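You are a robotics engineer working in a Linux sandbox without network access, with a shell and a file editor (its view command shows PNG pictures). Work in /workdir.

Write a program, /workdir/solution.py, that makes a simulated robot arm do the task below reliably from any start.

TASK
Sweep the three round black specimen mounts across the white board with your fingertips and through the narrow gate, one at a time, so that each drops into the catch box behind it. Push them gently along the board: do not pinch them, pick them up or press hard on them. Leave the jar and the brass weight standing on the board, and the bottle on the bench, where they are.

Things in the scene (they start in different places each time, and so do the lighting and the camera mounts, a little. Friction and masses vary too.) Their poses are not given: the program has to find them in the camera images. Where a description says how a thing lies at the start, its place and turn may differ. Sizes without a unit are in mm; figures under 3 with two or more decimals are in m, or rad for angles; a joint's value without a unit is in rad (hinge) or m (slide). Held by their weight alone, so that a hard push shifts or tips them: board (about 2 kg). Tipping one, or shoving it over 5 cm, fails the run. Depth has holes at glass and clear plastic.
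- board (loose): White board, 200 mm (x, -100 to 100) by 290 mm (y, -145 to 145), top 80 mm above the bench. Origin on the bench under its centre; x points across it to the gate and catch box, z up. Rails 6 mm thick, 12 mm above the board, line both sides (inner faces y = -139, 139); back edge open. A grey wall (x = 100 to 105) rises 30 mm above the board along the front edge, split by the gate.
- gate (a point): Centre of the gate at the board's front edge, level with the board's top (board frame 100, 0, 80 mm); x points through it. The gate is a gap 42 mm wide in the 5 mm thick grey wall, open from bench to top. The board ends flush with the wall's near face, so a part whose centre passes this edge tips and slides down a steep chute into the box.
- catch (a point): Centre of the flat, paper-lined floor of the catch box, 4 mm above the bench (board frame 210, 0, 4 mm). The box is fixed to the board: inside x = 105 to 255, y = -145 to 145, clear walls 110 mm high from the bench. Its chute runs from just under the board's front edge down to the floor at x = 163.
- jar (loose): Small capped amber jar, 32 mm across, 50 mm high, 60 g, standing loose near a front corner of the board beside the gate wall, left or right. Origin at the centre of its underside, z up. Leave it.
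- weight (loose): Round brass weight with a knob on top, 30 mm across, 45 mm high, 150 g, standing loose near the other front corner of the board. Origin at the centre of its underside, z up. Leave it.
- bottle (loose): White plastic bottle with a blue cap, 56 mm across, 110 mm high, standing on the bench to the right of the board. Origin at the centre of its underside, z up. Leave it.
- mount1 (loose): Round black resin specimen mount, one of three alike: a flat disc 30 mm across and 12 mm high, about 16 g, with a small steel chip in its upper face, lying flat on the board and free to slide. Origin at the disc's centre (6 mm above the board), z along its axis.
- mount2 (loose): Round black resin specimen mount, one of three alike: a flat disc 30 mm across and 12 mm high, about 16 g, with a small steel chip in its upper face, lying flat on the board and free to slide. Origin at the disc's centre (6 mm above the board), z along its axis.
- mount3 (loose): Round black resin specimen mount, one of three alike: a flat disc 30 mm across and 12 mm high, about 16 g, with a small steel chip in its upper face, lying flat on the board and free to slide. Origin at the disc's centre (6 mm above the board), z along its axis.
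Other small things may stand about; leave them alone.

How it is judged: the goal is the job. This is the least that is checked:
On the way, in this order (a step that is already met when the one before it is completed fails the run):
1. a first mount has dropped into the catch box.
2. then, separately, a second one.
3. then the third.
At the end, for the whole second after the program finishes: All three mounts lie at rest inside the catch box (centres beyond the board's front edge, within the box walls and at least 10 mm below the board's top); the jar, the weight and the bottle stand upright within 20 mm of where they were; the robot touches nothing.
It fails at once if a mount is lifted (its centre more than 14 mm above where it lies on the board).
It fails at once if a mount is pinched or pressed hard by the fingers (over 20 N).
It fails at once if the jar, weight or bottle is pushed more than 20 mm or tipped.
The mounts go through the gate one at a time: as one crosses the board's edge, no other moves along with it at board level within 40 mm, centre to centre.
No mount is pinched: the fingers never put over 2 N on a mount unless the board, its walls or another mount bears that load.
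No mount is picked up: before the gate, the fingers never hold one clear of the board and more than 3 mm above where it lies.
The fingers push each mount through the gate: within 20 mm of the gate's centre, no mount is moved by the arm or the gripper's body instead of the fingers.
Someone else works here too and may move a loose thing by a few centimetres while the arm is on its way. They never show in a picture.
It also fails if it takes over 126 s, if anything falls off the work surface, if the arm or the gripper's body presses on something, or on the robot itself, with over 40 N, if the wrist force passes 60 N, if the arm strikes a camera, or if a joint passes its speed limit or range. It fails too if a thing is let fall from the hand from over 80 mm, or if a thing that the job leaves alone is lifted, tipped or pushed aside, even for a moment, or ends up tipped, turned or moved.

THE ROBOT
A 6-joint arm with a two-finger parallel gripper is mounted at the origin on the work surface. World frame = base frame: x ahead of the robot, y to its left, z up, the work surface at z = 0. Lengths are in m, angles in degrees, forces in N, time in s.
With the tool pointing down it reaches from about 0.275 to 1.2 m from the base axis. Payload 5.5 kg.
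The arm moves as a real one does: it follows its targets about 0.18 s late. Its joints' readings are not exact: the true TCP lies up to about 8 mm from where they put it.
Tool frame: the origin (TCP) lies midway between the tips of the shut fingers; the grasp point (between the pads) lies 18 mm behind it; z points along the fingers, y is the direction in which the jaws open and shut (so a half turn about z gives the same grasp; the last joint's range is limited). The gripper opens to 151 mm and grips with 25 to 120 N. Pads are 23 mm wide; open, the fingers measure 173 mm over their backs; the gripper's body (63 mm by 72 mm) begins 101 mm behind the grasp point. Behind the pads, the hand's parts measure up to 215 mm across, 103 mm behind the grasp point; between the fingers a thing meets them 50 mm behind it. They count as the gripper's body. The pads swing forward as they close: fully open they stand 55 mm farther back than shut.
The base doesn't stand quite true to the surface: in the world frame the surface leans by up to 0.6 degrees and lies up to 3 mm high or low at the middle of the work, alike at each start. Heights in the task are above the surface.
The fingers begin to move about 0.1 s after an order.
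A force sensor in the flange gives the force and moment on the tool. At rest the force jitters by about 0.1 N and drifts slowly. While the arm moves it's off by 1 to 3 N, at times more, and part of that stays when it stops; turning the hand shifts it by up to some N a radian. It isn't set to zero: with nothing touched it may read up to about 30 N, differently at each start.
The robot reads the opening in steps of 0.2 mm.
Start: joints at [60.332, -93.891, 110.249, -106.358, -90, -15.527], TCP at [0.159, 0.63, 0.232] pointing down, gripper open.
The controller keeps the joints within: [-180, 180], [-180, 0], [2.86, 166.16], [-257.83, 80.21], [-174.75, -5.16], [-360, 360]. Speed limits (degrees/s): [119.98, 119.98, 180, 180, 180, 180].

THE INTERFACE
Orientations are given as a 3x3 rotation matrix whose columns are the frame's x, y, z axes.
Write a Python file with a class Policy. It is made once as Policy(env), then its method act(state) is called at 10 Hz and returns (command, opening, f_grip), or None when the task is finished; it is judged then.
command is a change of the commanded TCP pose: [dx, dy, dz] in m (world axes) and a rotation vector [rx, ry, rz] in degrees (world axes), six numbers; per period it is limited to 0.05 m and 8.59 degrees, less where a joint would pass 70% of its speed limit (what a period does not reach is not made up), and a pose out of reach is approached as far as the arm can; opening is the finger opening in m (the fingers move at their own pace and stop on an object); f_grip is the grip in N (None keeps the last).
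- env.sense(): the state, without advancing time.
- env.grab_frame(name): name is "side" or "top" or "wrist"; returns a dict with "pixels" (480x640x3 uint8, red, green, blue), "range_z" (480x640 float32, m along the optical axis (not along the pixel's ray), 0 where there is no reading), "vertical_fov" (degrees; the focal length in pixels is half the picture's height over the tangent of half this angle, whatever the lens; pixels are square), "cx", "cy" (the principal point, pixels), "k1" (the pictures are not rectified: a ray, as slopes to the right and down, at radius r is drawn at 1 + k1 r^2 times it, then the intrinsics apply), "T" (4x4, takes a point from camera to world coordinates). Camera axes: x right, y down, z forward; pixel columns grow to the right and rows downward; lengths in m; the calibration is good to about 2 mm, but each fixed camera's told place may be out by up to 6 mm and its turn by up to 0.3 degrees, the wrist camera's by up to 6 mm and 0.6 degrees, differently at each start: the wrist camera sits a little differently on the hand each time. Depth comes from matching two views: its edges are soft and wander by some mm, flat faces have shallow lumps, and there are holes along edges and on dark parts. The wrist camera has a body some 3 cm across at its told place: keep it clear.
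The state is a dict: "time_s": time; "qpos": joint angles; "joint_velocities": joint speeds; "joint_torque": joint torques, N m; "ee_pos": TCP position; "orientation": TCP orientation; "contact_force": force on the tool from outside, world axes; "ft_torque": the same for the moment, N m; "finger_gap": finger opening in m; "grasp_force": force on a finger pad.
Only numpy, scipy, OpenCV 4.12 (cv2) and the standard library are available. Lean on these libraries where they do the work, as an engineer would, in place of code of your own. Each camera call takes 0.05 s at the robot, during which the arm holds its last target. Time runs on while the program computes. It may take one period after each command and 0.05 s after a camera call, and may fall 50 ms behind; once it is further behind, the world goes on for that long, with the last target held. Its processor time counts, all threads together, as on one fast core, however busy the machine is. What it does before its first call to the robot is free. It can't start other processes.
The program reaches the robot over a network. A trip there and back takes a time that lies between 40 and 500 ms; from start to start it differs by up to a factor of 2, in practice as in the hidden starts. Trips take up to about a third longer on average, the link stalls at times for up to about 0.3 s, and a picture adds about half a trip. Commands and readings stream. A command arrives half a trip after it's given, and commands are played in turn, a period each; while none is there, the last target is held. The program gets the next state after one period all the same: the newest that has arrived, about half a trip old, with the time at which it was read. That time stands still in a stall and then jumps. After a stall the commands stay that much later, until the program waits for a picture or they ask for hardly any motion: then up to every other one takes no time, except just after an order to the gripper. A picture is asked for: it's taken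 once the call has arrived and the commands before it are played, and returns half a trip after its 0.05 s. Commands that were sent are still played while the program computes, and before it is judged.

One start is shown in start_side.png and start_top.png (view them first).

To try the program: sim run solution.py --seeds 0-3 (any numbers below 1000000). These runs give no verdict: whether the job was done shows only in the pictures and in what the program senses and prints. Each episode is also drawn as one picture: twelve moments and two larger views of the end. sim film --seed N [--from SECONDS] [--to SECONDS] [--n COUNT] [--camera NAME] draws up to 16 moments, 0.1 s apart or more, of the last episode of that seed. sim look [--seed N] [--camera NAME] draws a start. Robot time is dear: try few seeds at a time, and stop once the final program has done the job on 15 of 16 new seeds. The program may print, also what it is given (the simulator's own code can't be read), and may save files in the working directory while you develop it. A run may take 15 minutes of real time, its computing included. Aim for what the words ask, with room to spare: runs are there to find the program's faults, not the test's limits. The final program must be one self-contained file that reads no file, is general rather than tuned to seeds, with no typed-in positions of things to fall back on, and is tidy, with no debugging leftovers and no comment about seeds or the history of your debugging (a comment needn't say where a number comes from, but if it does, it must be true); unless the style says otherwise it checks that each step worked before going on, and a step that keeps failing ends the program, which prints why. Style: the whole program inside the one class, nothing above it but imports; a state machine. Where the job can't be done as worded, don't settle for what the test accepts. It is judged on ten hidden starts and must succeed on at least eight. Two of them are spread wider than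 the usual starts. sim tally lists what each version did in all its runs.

View /workdir/start_side.png

View /workdir/start_top.png

```bash
cd /workdir; ls -la; sim --help; sim run --help; nproc
```

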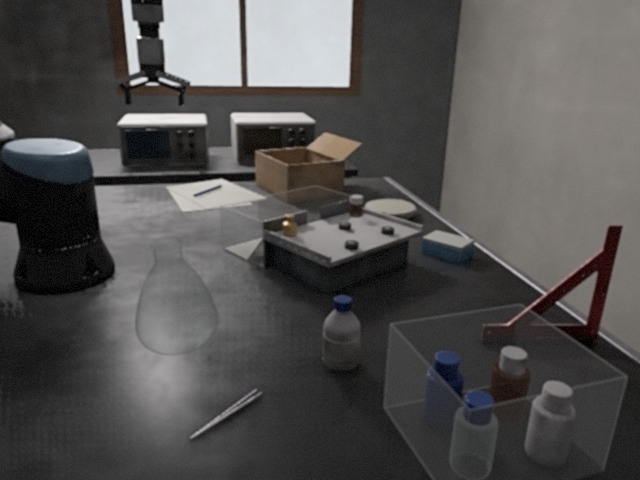

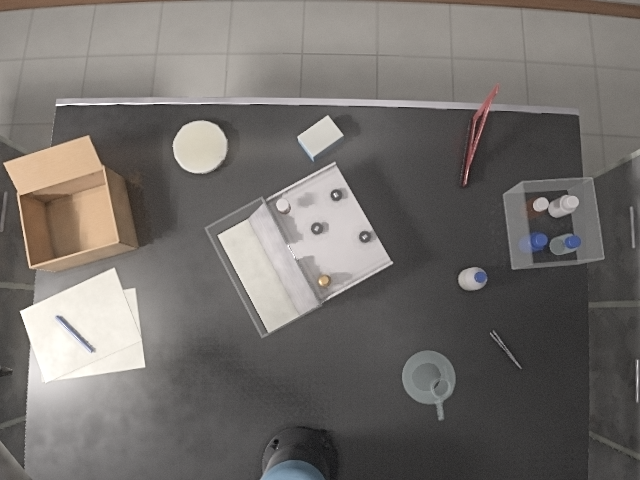

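```text
total 784
drwxr-xr-x  3 agent agent   4096 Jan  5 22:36 .
drwxr-xr-x 23 root  root    4096 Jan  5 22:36 ..
drwxr-xr-x  2 agent agent   4096 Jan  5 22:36 pics
-rw-r--r--  1 agent agent 397993 Jan  1  1970 start_side.png
-rw-r--r--  1 agent agent 386497 Jan  1  1970 start_top.png
usage: sim [-h] {run,look,film,tally} ...

positional arguments:
  {run,look,film,tally}

options:
  -h, --help            show this help message and exit
usage: sim run [-h] [--seeds SEEDS] [--film] program

positional arguments:
  program

options:
  -h, --help     show this help message and exit
  --seeds SEEDS
  --film
4
```

```bash
cd /workdir; sim look --help; sim film --help; for s in 1 2 3 4 5 6; do sim look --seed $s --camera top; done; ls pics; python3 -c "import cv2,scipy,numpy;print(cv2.__version__,scipy.__version__,numpy.__version__)"; python3 -c "import matplotlib"
```

```text
usage: sim look [-h] [--seed SEED] [--camera CAMERA]

options:
  -h, --help       show this help message and exit
  --seed SEED
  --camera CAMERA
usage: sim film [-h] [--seed SEED] [--from START] [--to STOP] [--n N]
                [--camera CAMERA]

options:
  -h, --help       show this help message and exit
  --seed SEED
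  --from START
  --to STOP
  --n N
  --camera CAMERA
picture: /workdir/pics/look_1.png
picture: /workdir/pics/look_2.png
picture: /workdir/pics/look_3.png
picture: /workdir/pics/look_4.png
picture: /workdir/pics/look_5.png
picture: /workdir/pics/look_6.png
look_1.png
look_2.png
look_3.png
look_4.png
look_5.png
look_6.png
4.12.0 1.16.1 2.3.5
Traceback (most recent call last):
  File "<string>", line 1, in <module>
    import matplotlib
ModuleNotFoundError: No module named 'matplotlib'
```

```bash
cd /workdir; python3 -c "
import cv2,numpy as np
I=[cv2.imread(f'pics/look_{i}.png') for i in range(1,7)]
print(I[0].shape)
cv2.imwrite('pics/m.png',np.vstack([np.hstack(I[:3]),np.hstack(I[3:])]))"
```

View /workdir/pics/m.png

```text
(480, 640, 3)
```

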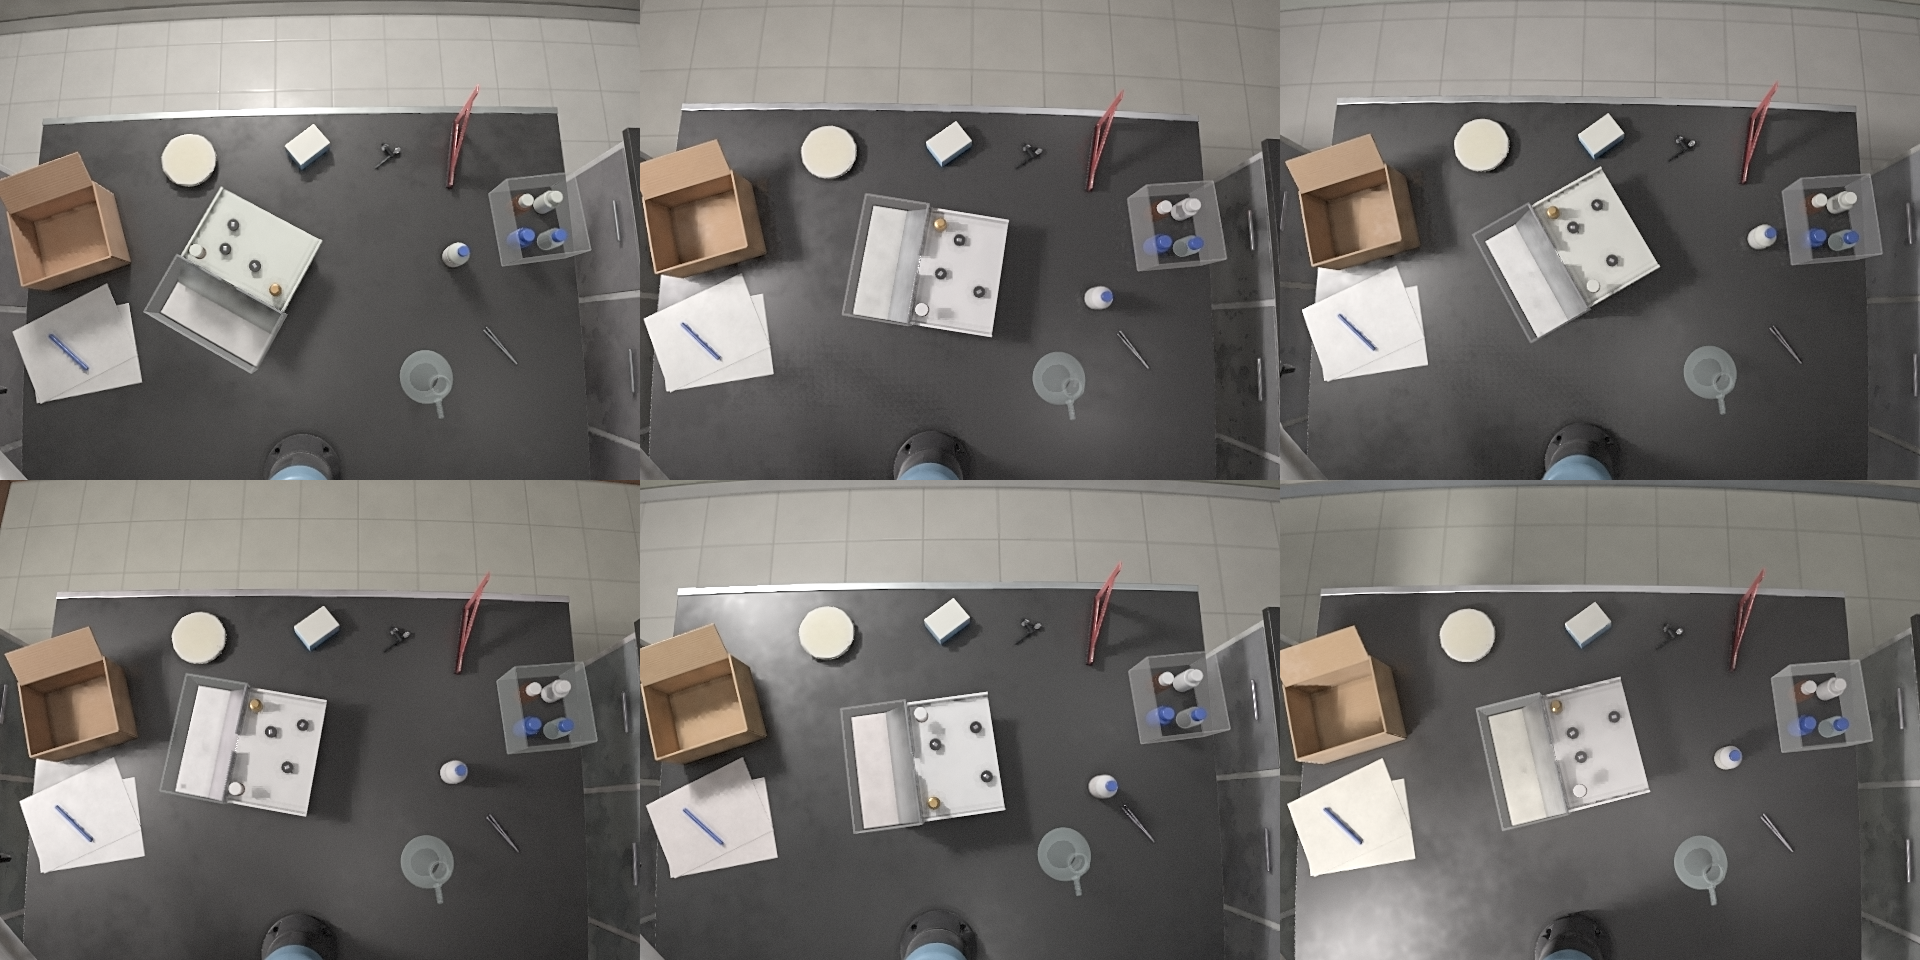

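```bash
cd /workdir; mkdir -p data; cat > probe0.py <<'E'
import numpy as np, pickle, time, os
class Policy:
    def __init__(s, env):
        s.env=env
    def act(s, st):
        d={n:s.env.grab_frame(n) for n in ('top','side','wrist')}
        d['st']=st
        np.set_printoptions(precision=4,suppress=True)
        print(st); print(s.env.sense()['time_s'])
        for n in ('top','side','wrist'):
            print(n,{k:v for k,v in d[n].items() if k not in('pixels','range_z')})
        pickle.dump(d,open('data/p0_%d.pkl'%int(d['top']['pixels'].sum()%100000),'wb'))
        return None
E
sim run probe0.py --seeds 0-3; ls data
```

```text
seed 0: ran (3.36 s)
  peaks (forces smoothed over 0.04 s; joint_speed as a share of its limit): {'wrist_N': 0.04, 'joint_speed': 0.0}
  printed:
    {'time_s': 0.0, 'qpos': array([  60.3322,  -93.8907,  110.249 , -106.3581,  -90.0003,  -15.5278]), 'joint_velocities': array([ 0.0364, -0.0237, -0.0338,  0.0087, -0.0361,  0.0002]), 'joint_torque': array([  0.3754, -41.2809, -46.9708,  -4.5102,  -0.0031,   0.0125]), 'ee_pos': array([0.1588, 0.6303, 0.232 ]), 'orientation': array([[ 0.2443,  0.9697,  0.    ],
           [ 0.9697, -0.2443, -0.    ],
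           [-0.    ,  0.    , -1.    ]]), 'contact_force': array([ 2.7307,  4.7168, -7.8668]), 'ft_torque': array([ 0.1261, -0.1599, -0.0515]), 'grasp_force': 0.0, 'finger_gap': 0.15086000000000002}
    1.85
    top {'vertical_fov': 54.00407919694326, 'cx': 324.3446141844918, 'cy': 247.68068923926, 'k1': -0.10622569293917286, 'T': array([[-0.0073, -0.9872,  0.1591,  0.3734],
           [-1.    ,  0.007 , -0.0023, -0.07  ],
           [ 0.0012, -0.1592, -0.9873,  1.2051],
           [ 0.    ,  0.    ,  0.    ,  1.    ]])}
    side {'vertical_fov': 48.41133472172726, 'cx': 323.93192659109343, 'cy': 240.5974505536469, 'k1': 0.005362884507931222, 'T': array([[ 0.9642, -0.0736,  0.2546,  0.2672],
           [-0.2646, -0.3223,  0.9089, -1.1107],
           [ 0.0152, -0.9438, -0.3302,  0.4552],
           [ 0.    ,  0.    ,  0.    ,  1.    ]])}
    wrist {'vertical_fov': 69.52942333914336, 'cx': 312.60973303976755, 'cy': 238.5907571832341, 'k1': -0.024410055631430092, 'T': array([[ 0.9697, -0.2313, -0.0786,  0.1755],
           [-0.2443, -0.9175, -0.3137,  0.7166],
           [ 0.0004,  0.3234, -0.9463,  0.4553],
           [ 0.    ,  0.    ,  0.    ,  1.    ]])}
seed 1: ran (2.83 s)
  peaks (forces smoothed over 0.04 s; joint_speed as a share of its limit): {'wrist_N': 0.04, 'joint_speed': 0.0}
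  printed:
    {'time_s': 0.0, 'qpos': array([  60.3325,  -93.8904,  110.2486, -106.3584,  -90.0002,  -15.527 ]), 'joint_velocities': array([ 0.0077, -0.0035, -0.0277,  0.0242,  0.0438,  0.0364]), 'joint_torque': array([  0.3821, -41.3217, -46.9554,  -4.5056,   0.0313,   0.029 ]), 'ee_pos': array([0.1588, 0.6303, 0.232 ]), 'orientation': array([[ 0.2443,  0.9697,  0.    ],
           [ 0.9697, -0.2443,  0.    ],
           [ 0.    ,  0.    , -1.    ]]), 'contact_force': array([ 0.5556, -4.8756, -2.0388]), 'ft_torque': array([-0.0494,  0.0182, -0.0476]), 'grasp_force': 0.0, 'finger_gap': 0.15086000000000002}
    1.3833
    top {'vertical_fov': 54.00407919694326, 'cx': 324.3446141844918, 'cy': 247.68068923926, 'k1': -0.10622569293917286, 'T': array([[-0.0199, -0.9856,  0.1678,  0.3558],
           [-0.9998,  0.0204,  0.0013, -0.0594],
           [-0.0047, -0.1677, -0.9858,  1.226 ],
           [ 0.    ,  0.    ,  0.    ,  1.    ]])}
    side {'vertical_fov': 48.41133472172726, 'cx': 323.93192659109343, 'cy': 240.5974505536469, 'k1': 0.005362884507931222, 'T': array([[ 0.9611, -0.1126,  0.252 ,  0.2667],
           [-0.2754, -0.3258,  0.9044, -1.0964],
           [-0.0197, -0.9387, -0.3442,  0.4696],
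           [ 0.    ,  0.    ,  0.    ,  1.    ]])}
    wrist {'vertical_fov': 69.52942333914336, 'cx': 312.60973303976755, 'cy': 238.5907571832341, 'k1': -0.024410055631430092, 'T': array([[ 0.9697, -0.2313, -0.0786,  0.1755],
           [-0.2443, -0.9175, -0.3137,  0.7166],
           [ 0.0004,  0.3234, -0.9463,  0.4553],
           [ 0.    ,  0.    ,  0.    ,  1.    ]])}
seed 2: ran (2.79 s)
  peaks (forces smoothed over 0.04 s; joint_speed as a share of its limit): {'wrist_N': 0.04, 'joint_speed': 0.0}
  printed:
    {'time_s': 0.0, 'qpos': array([  60.3329,  -93.8904,  110.2488, -106.3581,  -90.0005,  -15.5268]), 'joint_velocities': array([ 0.0025, -0.0294,  0.0341,  0.0409,  0.0237, -0.0304]), 'joint_torque': array([  0.3755, -41.3492, -46.972 ,  -4.5108,  -0.0003,  -0.0224]), 'ee_pos': array([0.1588, 0.6303, 0.232 ]), 'orientation': array([[ 0.2443,  0.9697,  0.    ],
           [ 0.9697, -0.2443, -0.    ],
           [-0.    ,  0.    , -1.    ]]), 'contact_force': array([-0.2089, -1.5464, -6.8519]), 'ft_torque': array([ 0.0477,  0.0979, -0.0228]), 'grasp_force': 0.0, 'finger_gap': 0.15086000000000002}
    1.3417
    top {'vertical_fov': 54.00407919694326, 'cx': 324.3446141844918, 'cy': 247.68068923926, 'k1': -0.10622569293917286, 'T': array([[ 0.0143, -0.9865,  0.1633,  0.3672],
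           [-0.9995, -0.0184, -0.024 , -0.0425],
           [ 0.0267, -0.1629, -0.9863,  1.2314],
           [ 0.    ,  0.    ,  0.    ,  1.    ]])}
    side {'vertical_fov': 48.41133472172726, 'cx': 323.93192659109343, 'cy': 240.5974505536469, 'k1': 0.005362884507931222, 'T': array([[ 0.9603, -0.0843,  0.266 ,  0.2628],
           [-0.2784, -0.3535,  0.8931, -1.0924],
           [ 0.0187, -0.9316, -0.3629,  0.4913],
           [ 0.    ,  0.    ,  0.    ,  1.    ]])}
    wrist {'vertical_fov': 69.52942333914336, 'cx': 312.60973303976755, 'cy': 238.5907571832341, 'k1': -0.024410055631430092, 'T': array([[ 0.9697, -0.2313, -0.0786,  0.1755],
           [-0.2443, -0.9175, -0.3137,  0.7166],
           [ 0.0004,  0.3234, -0.9463,  0.4553],
           [ 0.    ,  0.    ,  0.    ,  1.    ]])}
seed 3: ran (3.17 s)
  peaks (forces smoothed over 0.04 s; joint_speed as a share of its limit): {'wrist_N': 0.04, 'joint_speed': 0.0}
  printed:
    {'time_s': 0.0, 'qpos': array([  60.3326,  -93.8905,  110.2485, -106.3581,  -89.9998,  -15.5272]), 'joint_velocities': array([-0.0043,  0.01  ,  0.0123,  0.0492, -0.0097, -0.0206]), 'joint_torque': array([  0.3494, -41.3953, -46.979 ,  -4.4759,   0.0144,  -0.0044]), 'ee_pos': array([0.1588, 0.6303, 0.232 ]), 'orientation': array([[ 0.2443,  0.9697, -0.    ],
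           [ 0.9697, -0.2443,  0.    ],
           [ 0.    , -0.    , -1.    ]]), 'contact_force': array([2.3416, 0.2457, 0.717 ]), 'ft_torque': array([ 0.004 , -0.0321, -0.0127]), 'grasp_force': 0.0, 'finger_gap': 0.15086000000000002}
    1.675
    top {'vertical_fov': 54.00407919694326, 'cx': 324.3446141844918, 'cy': 247.68068923926, 'k1': -0.10622569293917286, 'T': array([[ 0.0233, -0.9908,  0.1332,  0.3802],
           [-0.9997, -0.0221,  0.0107, -0.0593],
           [-0.0077, -0.1334, -0.991 ,  1.2324],
           [ 0.    ,  0.    ,  0.    ,  1.    ]])}
    side {'vertical_fov': 48.41133472172726, 'cx': 323.93192659109343, 'cy': 240.5974505536469, 'k1': 0.005362884507931222, 'T': array([[ 0.9612, -0.0753,  0.2655,  0.2467],
           [-0.2754, -0.3222,  0.9057, -1.0868],
           [ 0.0174, -0.9437, -0.3305,  0.4557],
           [ 0.    ,  0.    ,  0.    ,  1.    ]])}
    wrist {'vertical_fov': 69.52942333914336, 'cx': 312.60973303976755, 'cy': 238.5907571832341, 'k1': -0.024410055631430092, 'T': array([[ 0.9697, -0.2313, -0.0786,  0.1755],
           [-0.2443, -0.9175, -0.3137,  0.7166],
           [ 0.0004,  0.3234, -0.9463,  0.4553],
           [ 0.    ,  0.    ,  0.    ,  1.    ]])}
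4 run
p0_41672.pkl
p0_50368.pkl
p0_78752.pkl
p0_81578.pkl
```

```bash
cd /workdir; cat > v0.py <<'E'
import pickle,glob,cv2,numpy as np,os
fs=sorted(glob.glob('data/p0_*'),key=os.path.getmtime)
d=pickle.load(open(fs[0],'rb'))
def cloud(f):
    F=240/np.tan(np.radians(f['vertical_fov'])/2)
    u,v=np.meshgrid(np.arange(640.),np.arange(480.))
    K=np.array([[F,0,f['cx']],[0,F,f['cy']],[0,0,1]])
    r=cv2.undistortPoints(np.dstack([u,v]).reshape(-1,1,2),K,np.array([f['k1'],0,0,0])).reshape(480,640,2)
    z=f['range_z'];P=np.dstack([r*z[...,None],z])
    return P@f['T'][:3,:3].T+f['T'][:3,3]
def col(h,lo,hi,bad):
    c=cv2.applyColorMap(np.clip((h-lo)/(hi-lo)*255,0,255).astype('u1'),cv2.COLORMAP_TURBO);c[bad]=0;return c
if __name__=='__main__':
    f=d['top'];P=cloud(f)
    a=np.hstack([f['pixels'][120:360,140:460,::-1],col(P[...,2],-.01,.14,f['range_z']==0)[120:360,140:460]])
    a=cv2.resize(a,None,fx=2,fy=2,interpolation=cv2.INTER_CUBIC)
    f=d['wrist']
    b=np.hstack([f['pixels'][...,::-1],col(f['range_z'],.1,.6,f['range_z']==0)])
    cv2.imwrite('pics/m.png',np.vstack([a,b]))
    st=d['st'];T=np.eye(4);T[:3,:3]=st['orientation'];T[:3,3]=st['ee_pos'];print((np.linalg.inv(T)@f['T']).round(4))
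E
python3 v0.py
```

View /workdir/pics/m.png

```text
[[-0.000e+00 -9.463e-01 -3.234e-01  8.770e-02]
 [ 1.000e+00 -2.000e-04  4.000e-04 -4.900e-03]
 [-4.000e-04 -3.234e-01  9.463e-01 -2.233e-01]
 [ 0.000e+00  0.000e+00  0.000e+00  1.000e+00]]
```

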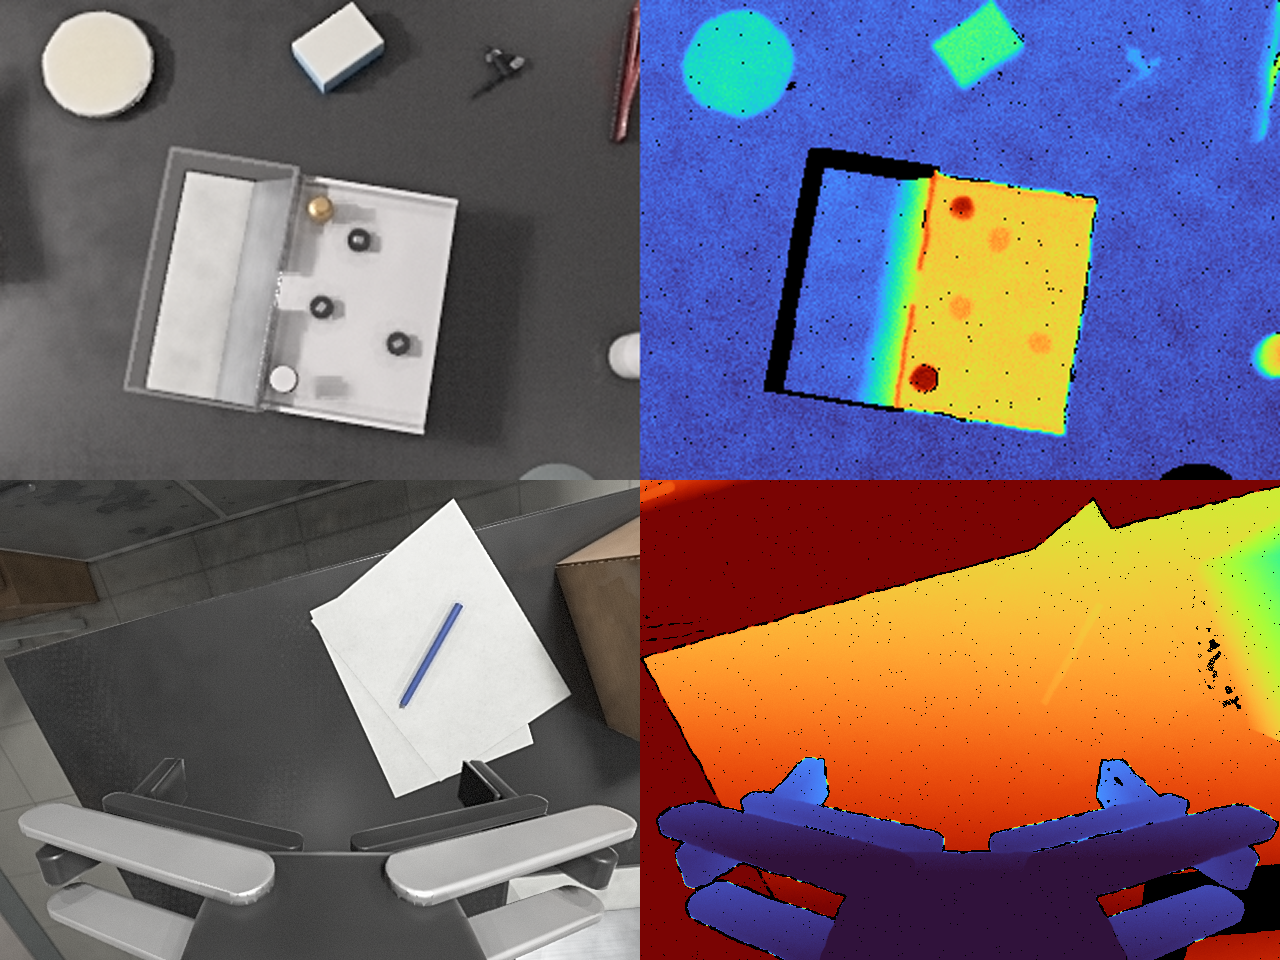

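```bash
cd /workdir; cat > probe1.py <<'E'
import numpy as np, pickle, cv2
from scipy.spatial.transform import Rotation as Ro
def cloud(f):
    F=240/np.tan(np.radians(f['vertical_fov'])/2)
    u,v=np.meshgrid(np.arange(640.),np.arange(480.))
    K=np.array([[F,0,f['cx']],[0,F,f['cy']],[0,0,1]])
    r=cv2.undistortPoints(np.dstack([u,v]).reshape(-1,1,2),K,np.array([f['k1'],0,0,0])).reshape(480,640,2)
    z=f['range_z'];P=np.dstack([r*z[...,None],z])
    return P@f['T'][:3,:3].T+f['T'][:3,3]
class Policy:
    def __init__(s, env):
        s.env=env; s.g=s.run(); s.gap=.151; s.D={}
    def act(s,st):
        s.st=st
        return next(s.g,None)
    def move(s,p,yaw,v=.3):
        d=np.array(p)-s.p; dy=yaw-s.yaw
        n=int(max(np.linalg.norm(d)/v,abs(dy)/1.)*15)+2
        w=np.diff((1-np.cos(np.linspace(0,np.pi,n+1)))/2)
        for k in w: yield (np.r_[d*k,0,0,np.degrees(dy*k)],s.gap,25)
        s.p=np.array(p);s.yaw=yaw
    def wait(s,n):
        for i in range(n): yield (np.zeros(6),s.gap,25)
    def snap(s,k,cams=('wrist',)):
        yield from s.wait(6)
        s.D[k]={c:s.env.grab_frame(c) for c in cams}; s.D[k]['st']=st=s.env.sense()
        print(k,st['time_s'],(st['ee_pos']-s.p).round(5),st['finger_gap'])
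    def run(s):
        s.p=s.st['ee_pos'].copy();R=s.st['orientation'];s.yaw=np.arctan2(R[1,0],R[0,0])
        yield from s.snap('start',('top','wrist'))
        f=s.D['start']['top'];P=cloud(f);z=P[...,2]
        m=((abs(z-.085)<.018)&(f['range_z']>0)).astype('u1')
        m=cv2.morphologyEx(cv2.morphologyEx(m,cv2.MORPH_CLOSE,np.ones((3,3))),cv2.MORPH_OPEN,np.ones((5,5)))
        n,l,S,_=cv2.connectedComponentsWithStats(m);k=1+S[1:,4].argmax()
        c,wh,a=cv2.minAreaRect(P[l==k][:,:2].astype('f4'));a=np.radians(a+(90 if wh[0]>wh[1] else 0))
        if np.cos(a-2)<0:a+=np.pi
        print(c,wh,a,np.median(z[l==k]))
        c=np.array(c);ex=np.array([np.cos(a),np.sin(a)]);ey=np.array([-ex[1],ex[0]])
        s.gap=.016
        yield from s.move([*s.p[:2],.3],s.yaw)
        yield from s.move([*(c-.07*ex),.3],a)
        yield from s.move([*(c-.07*ex),.22],a)
        yield from s.snap('hi',('wrist','side','top'))
        yield from s.move([*(c-.07*ex),.15],a)
        yield from s.snap('mid',('wrist','side'))
        yield from s.move([*(c),.15],a+1)
        yield from s.snap('rot',('wrist','side'))
        yield from s.move([*(c),.15],a-1)
        yield from s.snap('rot2',('wrist','side'))
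        B=np.dstack([(P[...,:2]-c)@ex,(P[...,:2]-c)@ey])
        O=B[(cv2.blur(z,(3,3))>np.median(z[l==k])+.007)&(cv2.erode((f['range_z']>0).astype('u1'),np.ones((3,3)))>0)]
        cand=[(x,y) for x in np.arange(-.06,.061,.01) for y in np.arange(-.05,.051,.01)]
        q=max(cand,key=lambda q:np.linalg.norm(O-q,axis=1).min());q=c+q[0]*ex+q[1]*ey
        yield from s.move([*q,.15],a)
        yield from s.move([*q,.095],a,.1)
        yield from s.snap('low',('wrist','side'))
        yield from s.wait(3)
        f0=s.st['contact_force'].copy();log=[]
        for i in range(110):
            s.p[2]-=.00025
            yield (np.r_[0,0,-.00025,0,0,0],s.gap,25)
            log.append([s.st['time_s'],s.p[2],s.st['ee_pos'][2],(s.st['contact_force']-f0)[2]])
            if log[-1][3]>3:break
        for i in range(8):
            d=.002 if i<2 else 0
            s.p[2]+=d
            yield (np.r_[0,0,d,0,0,0],s.gap,25)
            log.append([s.st['time_s'],s.p[2],s.st['ee_pos'][2],(s.st['contact_force']-f0)[2]])
        np.set_printoptions(suppress=True,precision=4);print(np.array(log)[-14:]);s.D['log']=np.array(log)
        yield from s.snap('touch',('wrist','side'))
        yield from s.move([*q,.15],a)
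        pickle.dump(s.D,open('data/p1_%d.pkl'%int(c[0]*1e4),'wb'))
E
sim run probe1.py --seeds 0-2; ls data
```

```text
seed 0: ran (36.68 s, 0.07 s of it while the program computed)
  peaks (forces smoothed over 0.04 s; joint_speed as a share of its limit): {'wrist_N': 27.06, 'joint_speed': 0.38}
  printed:
    start 1.7583 [0.e+00 1.e-05 1.e-05] 0.15086000000000002
    (0.5372985005378723, -0.10079723596572876) (0.21825528144836426, 0.3331006169319153) 1.3350068349400606 0.08290588615162675
    hi 10.0833 [-0.e+00  1.e-05  0.e+00] 0.015960000000000002
    mid 12.5583 [0.e+00 0.e+00 1.e-05] 0.015960000000000002
    rot 16.2583 [-0.e+00  1.e-05  0.e+00] 0.015960000000000002
    rot2 21.4583 [0.e+00 0.e+00 1.e-05] 0.015960000000000002
    low 26.1917 [0.e+00 1.e-05 0.e+00] 0.015960000000000002
    [[31.0917  0.0835  0.0851  0.0762]
     [31.1917  0.0832  0.0848  0.1863]
     [31.2917  0.083   0.0846 -0.0985]
     [31.4     0.0827  0.0843  0.1354]
     [31.4833  0.0825  0.0841  0.2371]
     [31.6     0.0822  0.0839  4.1774]
     [31.6833  0.0842  0.0838  7.879 ]
     [31.7917  0.0862  0.0838 12.401 ]
     [31.9     0.0862  0.0837 16.8001]
     [31.9917  0.0862  0.0836 21.0166]
     [32.1     0.0862  0.0835 25.4311]
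     [32.1917  0.0862  0.0837 15.8447]
     [32.2917  0.0862  0.0843 -0.4196]
     [32.3917  0.0862  0.0855  0.0387]]
    touch 34.4167 [-0.  0.  0.] 0.015960000000000002
seed 1: ran (32.96 s, 0.07 s of it while the program computed)
  peaks (forces smoothed over 0.04 s; joint_speed as a share of its limit): {'wrist_N': 19.3, 'joint_speed': 0.36}
  printed:
    start 1.5 [ 0. -0.  0.] 0.15086000000000002
    (0.5236346125602722, 0.07990731298923492) (0.4062806963920593, 0.21566879749298096) 2.6366538488013527 0.0807873276781772
    hi 8.6333 [ 0. -0.  0.] 0.015960000000000002
    mid 10.7833 [1.e-05 0.e+00 0.e+00] 0.015960000000000002
    rot 14.1167 [ 0. -0.  0.] 0.015960000000000002
    rot2 18.95 [ 1.e-05 -0.e+00  0.e+00] 0.015960000000000002
    low 23.2833 [-0. -0.  0.] 0.015960000000000002
    [[27.8917  0.0842  0.0855 -0.4256]
     [27.9917  0.084   0.0852 -0.3836]
     [28.0833  0.0837  0.085  -0.2737]
     [28.1917  0.0835  0.0847 -0.4315]
     [28.2833  0.0832  0.0845 -0.4415]
     [28.3917  0.083   0.0843  3.6255]
     [28.4917  0.085   0.0842  8.9403]
     [28.5833  0.087   0.0841 12.3996]
     [28.6917  0.087   0.0841 15.6191]
     [28.7833  0.087   0.0841 17.284 ]
     [28.8833  0.087   0.0843  0.4434]
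     [28.9917  0.087   0.0854 -0.6049]
     [29.0833  0.087   0.0864 -0.494 ]
     [29.1833  0.087   0.0868 -0.8393]]
    touch 30.8417 [-0. -0.  0.] 0.015960000000000002
seed 2: ran (33.47 s, 0.07 s of it while the program computed)
  peaks (forces smoothed over 0.04 s; joint_speed as a share of its limit): {'wrist_N': 23.42, 'joint_speed': 0.37}
  printed:
    start 1.4417 [1.e-05 0.e+00 0.e+00] 0.15086000000000002
    (0.5032384395599365, -0.05227486789226532) (0.21714365482330322, 0.2966232895851135) 1.4283668764299873 0.084545189815172
    hi 9.0333 [0.e+00 0.e+00 1.e-05] 0.015960000000000002
    mid 11.1583 [0.e+00 1.e-05 0.e+00] 0.015960000000000002
    rot 14.4833 [1.e-05 1.e-05 1.e-05] 0.015960000000000002
    rot2 19.2917 [0. 0. 0.] 0.015960000000000002
    low 23.6 [ 0.  0. -0.] 0.015960000000000002
    [[28.3583  0.0837  0.0852  0.1502]
     [28.5167  0.0835  0.0848  0.0565]
     [28.6083  0.0832  0.0845  0.1047]
     [28.7083  0.083   0.0843  0.3252]
     [28.8083  0.0827  0.084   1.4409]
     [28.9083  0.0825  0.0839  5.8191]
     [29.      0.0845  0.0839  9.3799]
     [29.1083  0.0865  0.0838 14.0935]
     [29.2083  0.0865  0.0837 18.5199]
     [29.2917  0.0865  0.0836 22.1518]
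     [29.4083  0.0865  0.0839  8.5056]
     [29.5     0.0865  0.0846  0.2525]
     [29.6083  0.0865  0.0858 -0.13  ]
     [29.7083  0.0865  0.0863 -0.2526]]
    touch 31.3667 [-0.  0.  0.] 0.015960000000000002
seed 0 drawn, picture: /workdir/pics/film_7_0.png
seed 1 drawn, picture: /workdir/pics/film_7_1.png
seed 2 drawn, picture: /workdir/pics/film_7_2.png
3 run
p0_41672.pkl
p0_50368.pkl
p0_78752.pkl
p0_81578.pkl
p1_5032.pkl
p1_5236.pkl
p1_5372.pkl
```

```bash
cd /workdir; cat > v1.py <<'E'
from v0 import *
D=pickle.load(open('data/p1_5032.pkl','rb'))
rows=[]
for k in ('hi','mid','low'):
    f=D[k]['wrist'];P=cloud(f)
    s=cv2.resize(D[k]['side']['pixels'][40:280,160:480,::-1],None,fx=2,fy=2,interpolation=cv2.INTER_CUBIC)
    rows.append(np.hstack([f['pixels'][...,::-1],col(P[...,2],.07,.13,f['range_z']==0),s]))
cv2.imwrite('pics/m.png',np.vstack(rows))
E
python3 v1.py
```

View /workdir/pics/m.png

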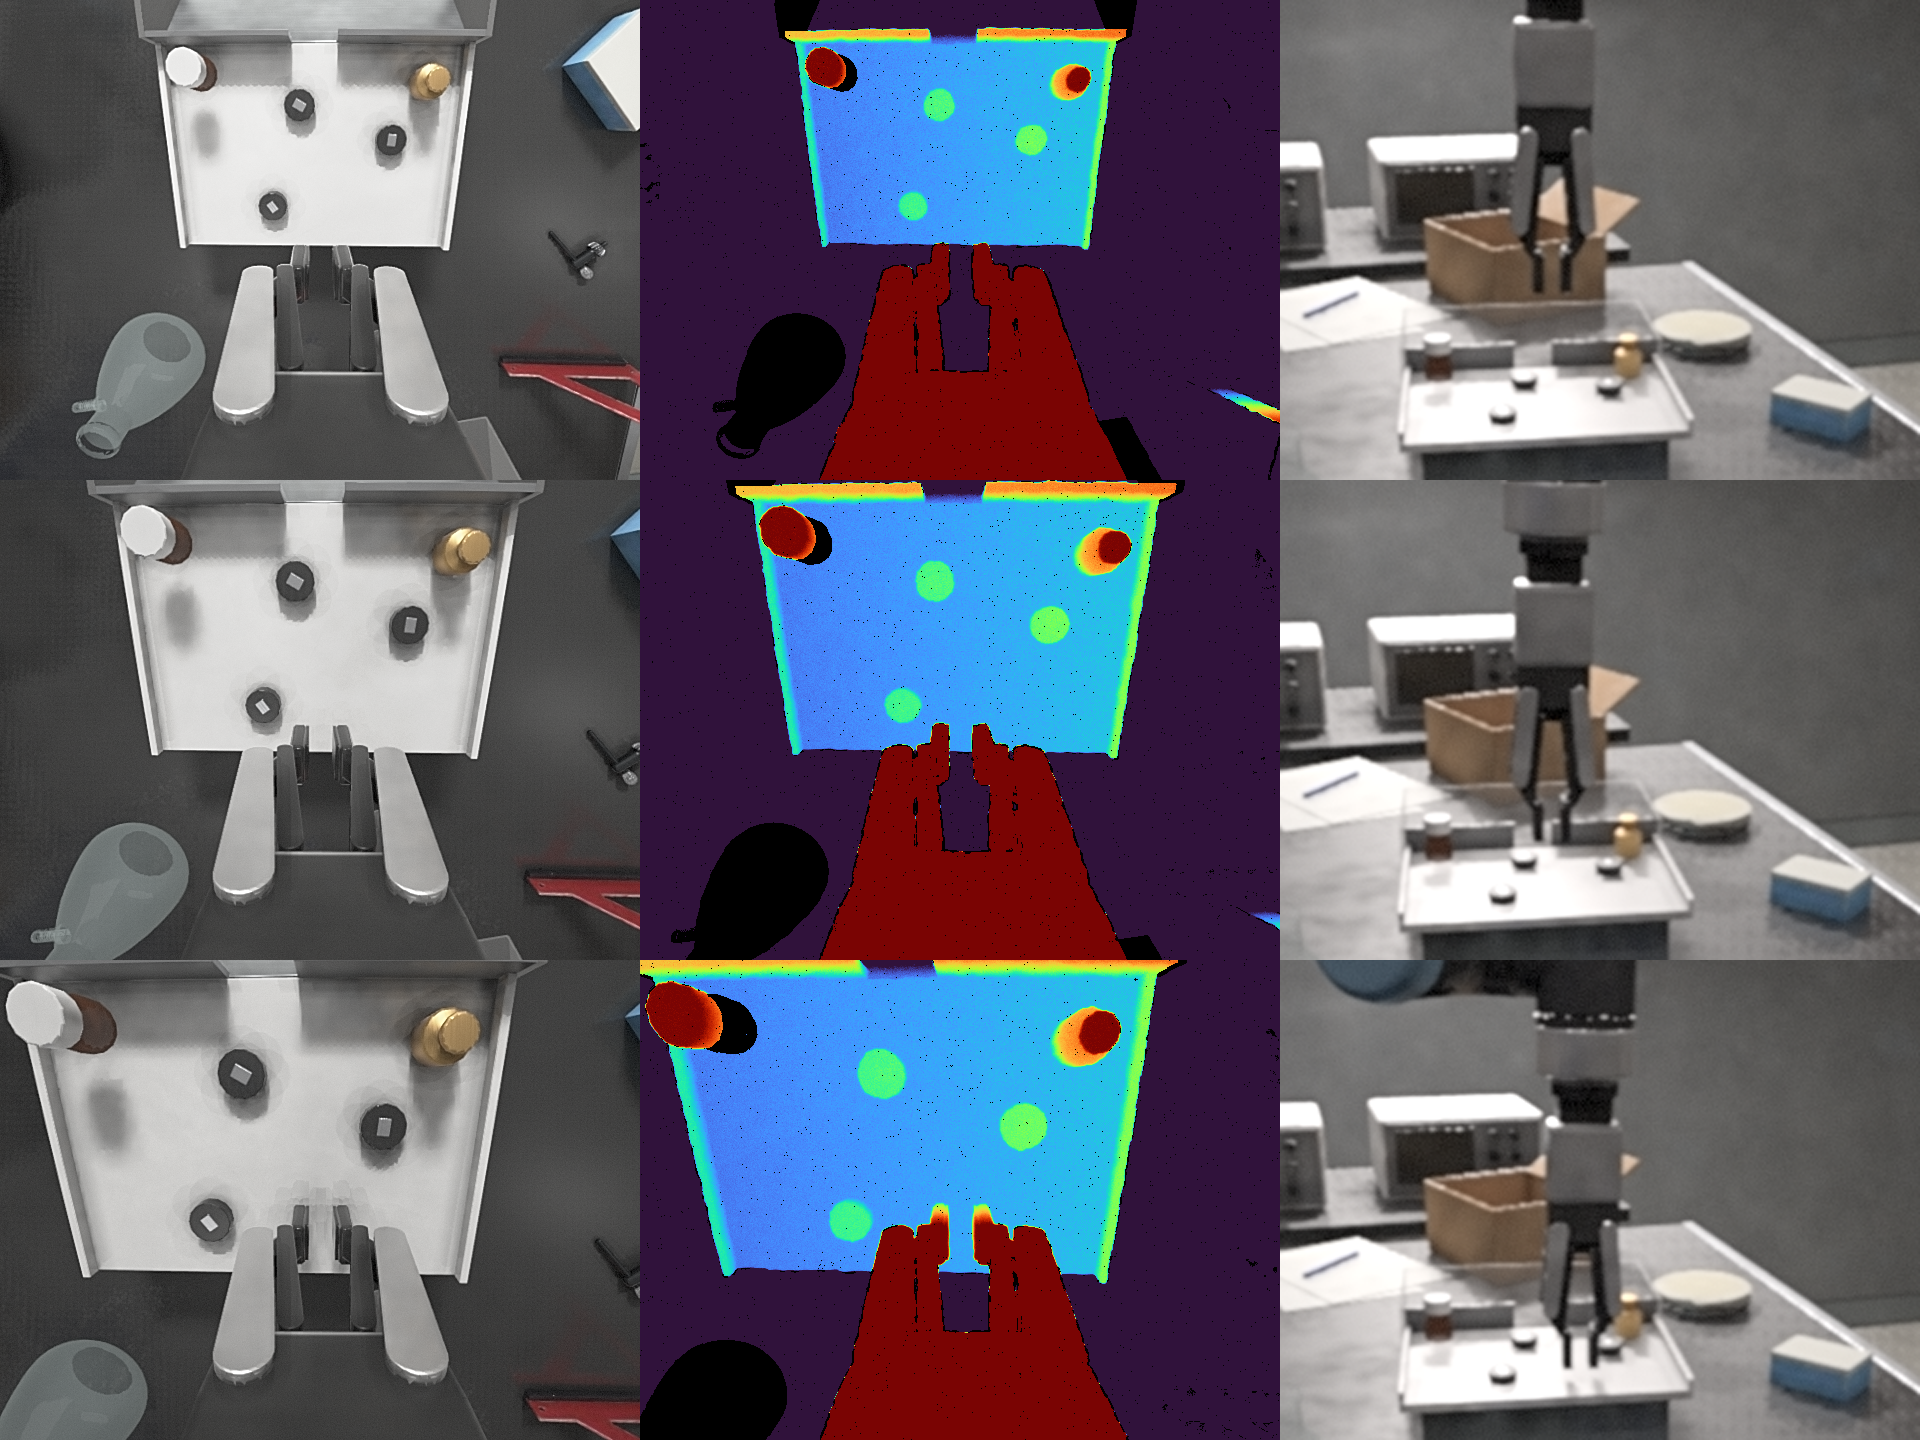

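```bash
cd /workdir; cat > v2.py <<'E'
from v0 import *
np.set_printoptions(precision=2,suppress=True,linewidth=200)
ims=[]
for fn in ('5372','5236','5032'):
    D=pickle.load(open(f'data/p1_{fn}.pkl','rb'));print(fn)
    L=D['log'];i=np.argmax(L[:,3]>3);print(' touch z',L[i,2]*1e3)
    for k in ('hi','mid','rot','rot2','low','touch'):
        f=D[k]['wrist'];st=D[k]['st'];P=cloud(f);ok=f['range_z']>0
        Q=(P-st['ee_pos'])@st['orientation']*1e3
        m=ok&(abs(P[...,2]-.083)<.015);q=Q[m]
        w=np.ones(len(q),bool)
        for t in (6,4,2,1.5,1.5):
            A=np.c_[q[:,:2],np.ones(len(q))];c=np.linalg.lstsq(A[w],q[w,2],rcond=None)[0];r=q[:,2]-A@c;w=abs(r)<t
        out=[]
        for sg in(-1,1):
            fm=ok&(Q[...,2]>-28)&(Q[...,2]<-12)&(abs(Q[...,0])<30)&(Q[...,1]*sg>0)&(abs(Q[...,1])<30)
            g=Q[fm];x=np.percentile(g[:,0],75);g=g[g[:,0]>x-2];out+=[x,*np.percentile(g[:,1],[3,97])]
        tip=ok&(abs(Q[...,2])<15)&(abs(Q[...,0])<30)&(abs(Q[...,1])<30)
        print(' ',k,'tilt',np.degrees(c[:2]),'z',round(st['ee_pos'][2]*1e3-c[2],2),'rms',r[w].std().round(2),np.array(out),np.percentile(Q[tip][:,2],98).round(2))
    f=D['hi']['wrist'];st=D['hi']['st'];Q=(cloud(f)-st['ee_pos'])@st['orientation']*1e3
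    q=Q[(f['range_z']>0)&(Q[...,2]<20)]
    im=np.zeros((600,1200,3),'u1')
    for x in range(0,1200,50):im[:,x]=50
    for y in range(0,600,50):im[y]=50
    v=(q[:,2]*5+550).astype(int);o=(v>=0)&(v<600)&(abs(q[:,1])<59)&(abs(q[:,0])<59)
    im[v[o],(q[o,1]*5+300).astype(int)]=255;im[v[o],(q[o,0]*5+900).astype(int)]=255
    ims.append(np.hstack([im,cv2.resize(D['touch']['wrist']['pixels'][210:330,260:380,::-1],(600,600),interpolation=cv2.INTER_CUBIC)]))
cv2.imwrite('pics/m.png',np.vstack(ims))
E
python3 v2.py
```

View /workdir/pics/m.png

```text
5372
 touch z 83.9000074687787
  hi tilt [-0.07 -0.58] z 85.32 rms 0.68 [  9.28 -16.89  -8.88   8.89   8.92  17.48] 12.24
  mid tilt [-0.06 -0.58] z 85.46 rms 0.65 [  9.16 -17.42  -8.38   9.     9.06  17.91] 12.75
  rot tilt [ 0.84 -0.26] z 85.55 rms 0.65 [  9.16 -17.35  -8.29   9.06   9.23  17.68] 11.69
  rot2 tilt [-0.93  0.06] z 85.67 rms 0.64 [  9.56 -17.26  -8.79   9.13   9.03  17.61] 12.31
  low tilt [-0.14 -0.56] z 85.51 rms 0.61 [  9.43 -17.31  -8.36   8.72   9.24  18.21] 10.81
  touch tilt [-0.14 -0.57] z 85.53 rms 0.6 [  9.17 -17.44  -8.29   8.94   8.94  18.35] 2.03
5236
 touch z 84.29984378268018
  hi tilt [ 0.94 -0.52] z 86.81 rms 0.68 [ 10.46 -22.6  -13.94  10.02   3.53  12.74] 12.68
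  mid tilt [ 0.95 -0.51] z 86.69 rms 0.65 [ 10.14 -22.8  -13.73  10.22   3.58  12.2 ] 12.1
  rot tilt [1.12 0.48] z 85.75 rms 0.64 [ 10.16 -22.65 -13.67  10.09   3.39  12.71] 10.13
  rot2 tilt [-0.01 -0.93] z 85.92 rms 0.65 [ 10.35 -22.83 -13.97  10.19   3.59  12.66] 11.38
  low tilt [ 0.99 -0.46] z 86.05 rms 0.63 [ 10.31 -23.14 -13.96  10.27   3.63  13.05] 10.53
  touch tilt [ 0.99 -0.45] z 86.03 rms 0.63 [ 10.25 -23.18 -13.55  10.     3.19  12.93] 2.62
5032
 touch z 83.92113199909329
  hi tilt [-0.13 -1.36] z 82.55 rms 0.68 [  8.28 -17.26  -8.3    7.75   9.21  17.97] 12.01
  mid tilt [-0.12 -1.37] z 82.69 rms 0.65 [  8.11 -17.35  -8.37   7.66   9.41  18.35] 12.57
  rot tilt [ 0.75 -0.98] z 82.75 rms 0.65 [  8.17 -17.3   -8.26   7.85   8.99  17.86] 11.25
  rot2 tilt [-1.02 -0.76] z 82.89 rms 0.65 [  8.15 -17.37  -8.29   7.81   9.31  18.27] 9.02
  low tilt [-0.13 -1.37] z 83.23 rms 0.63 [  7.97 -17.42  -8.31   7.87   9.13  18.24] 13.26
  touch tilt [-0.13 -1.36] z 83.24 rms 0.63 [  8.   -17.69  -7.86   7.87   9.16  18.23] 4.76
```

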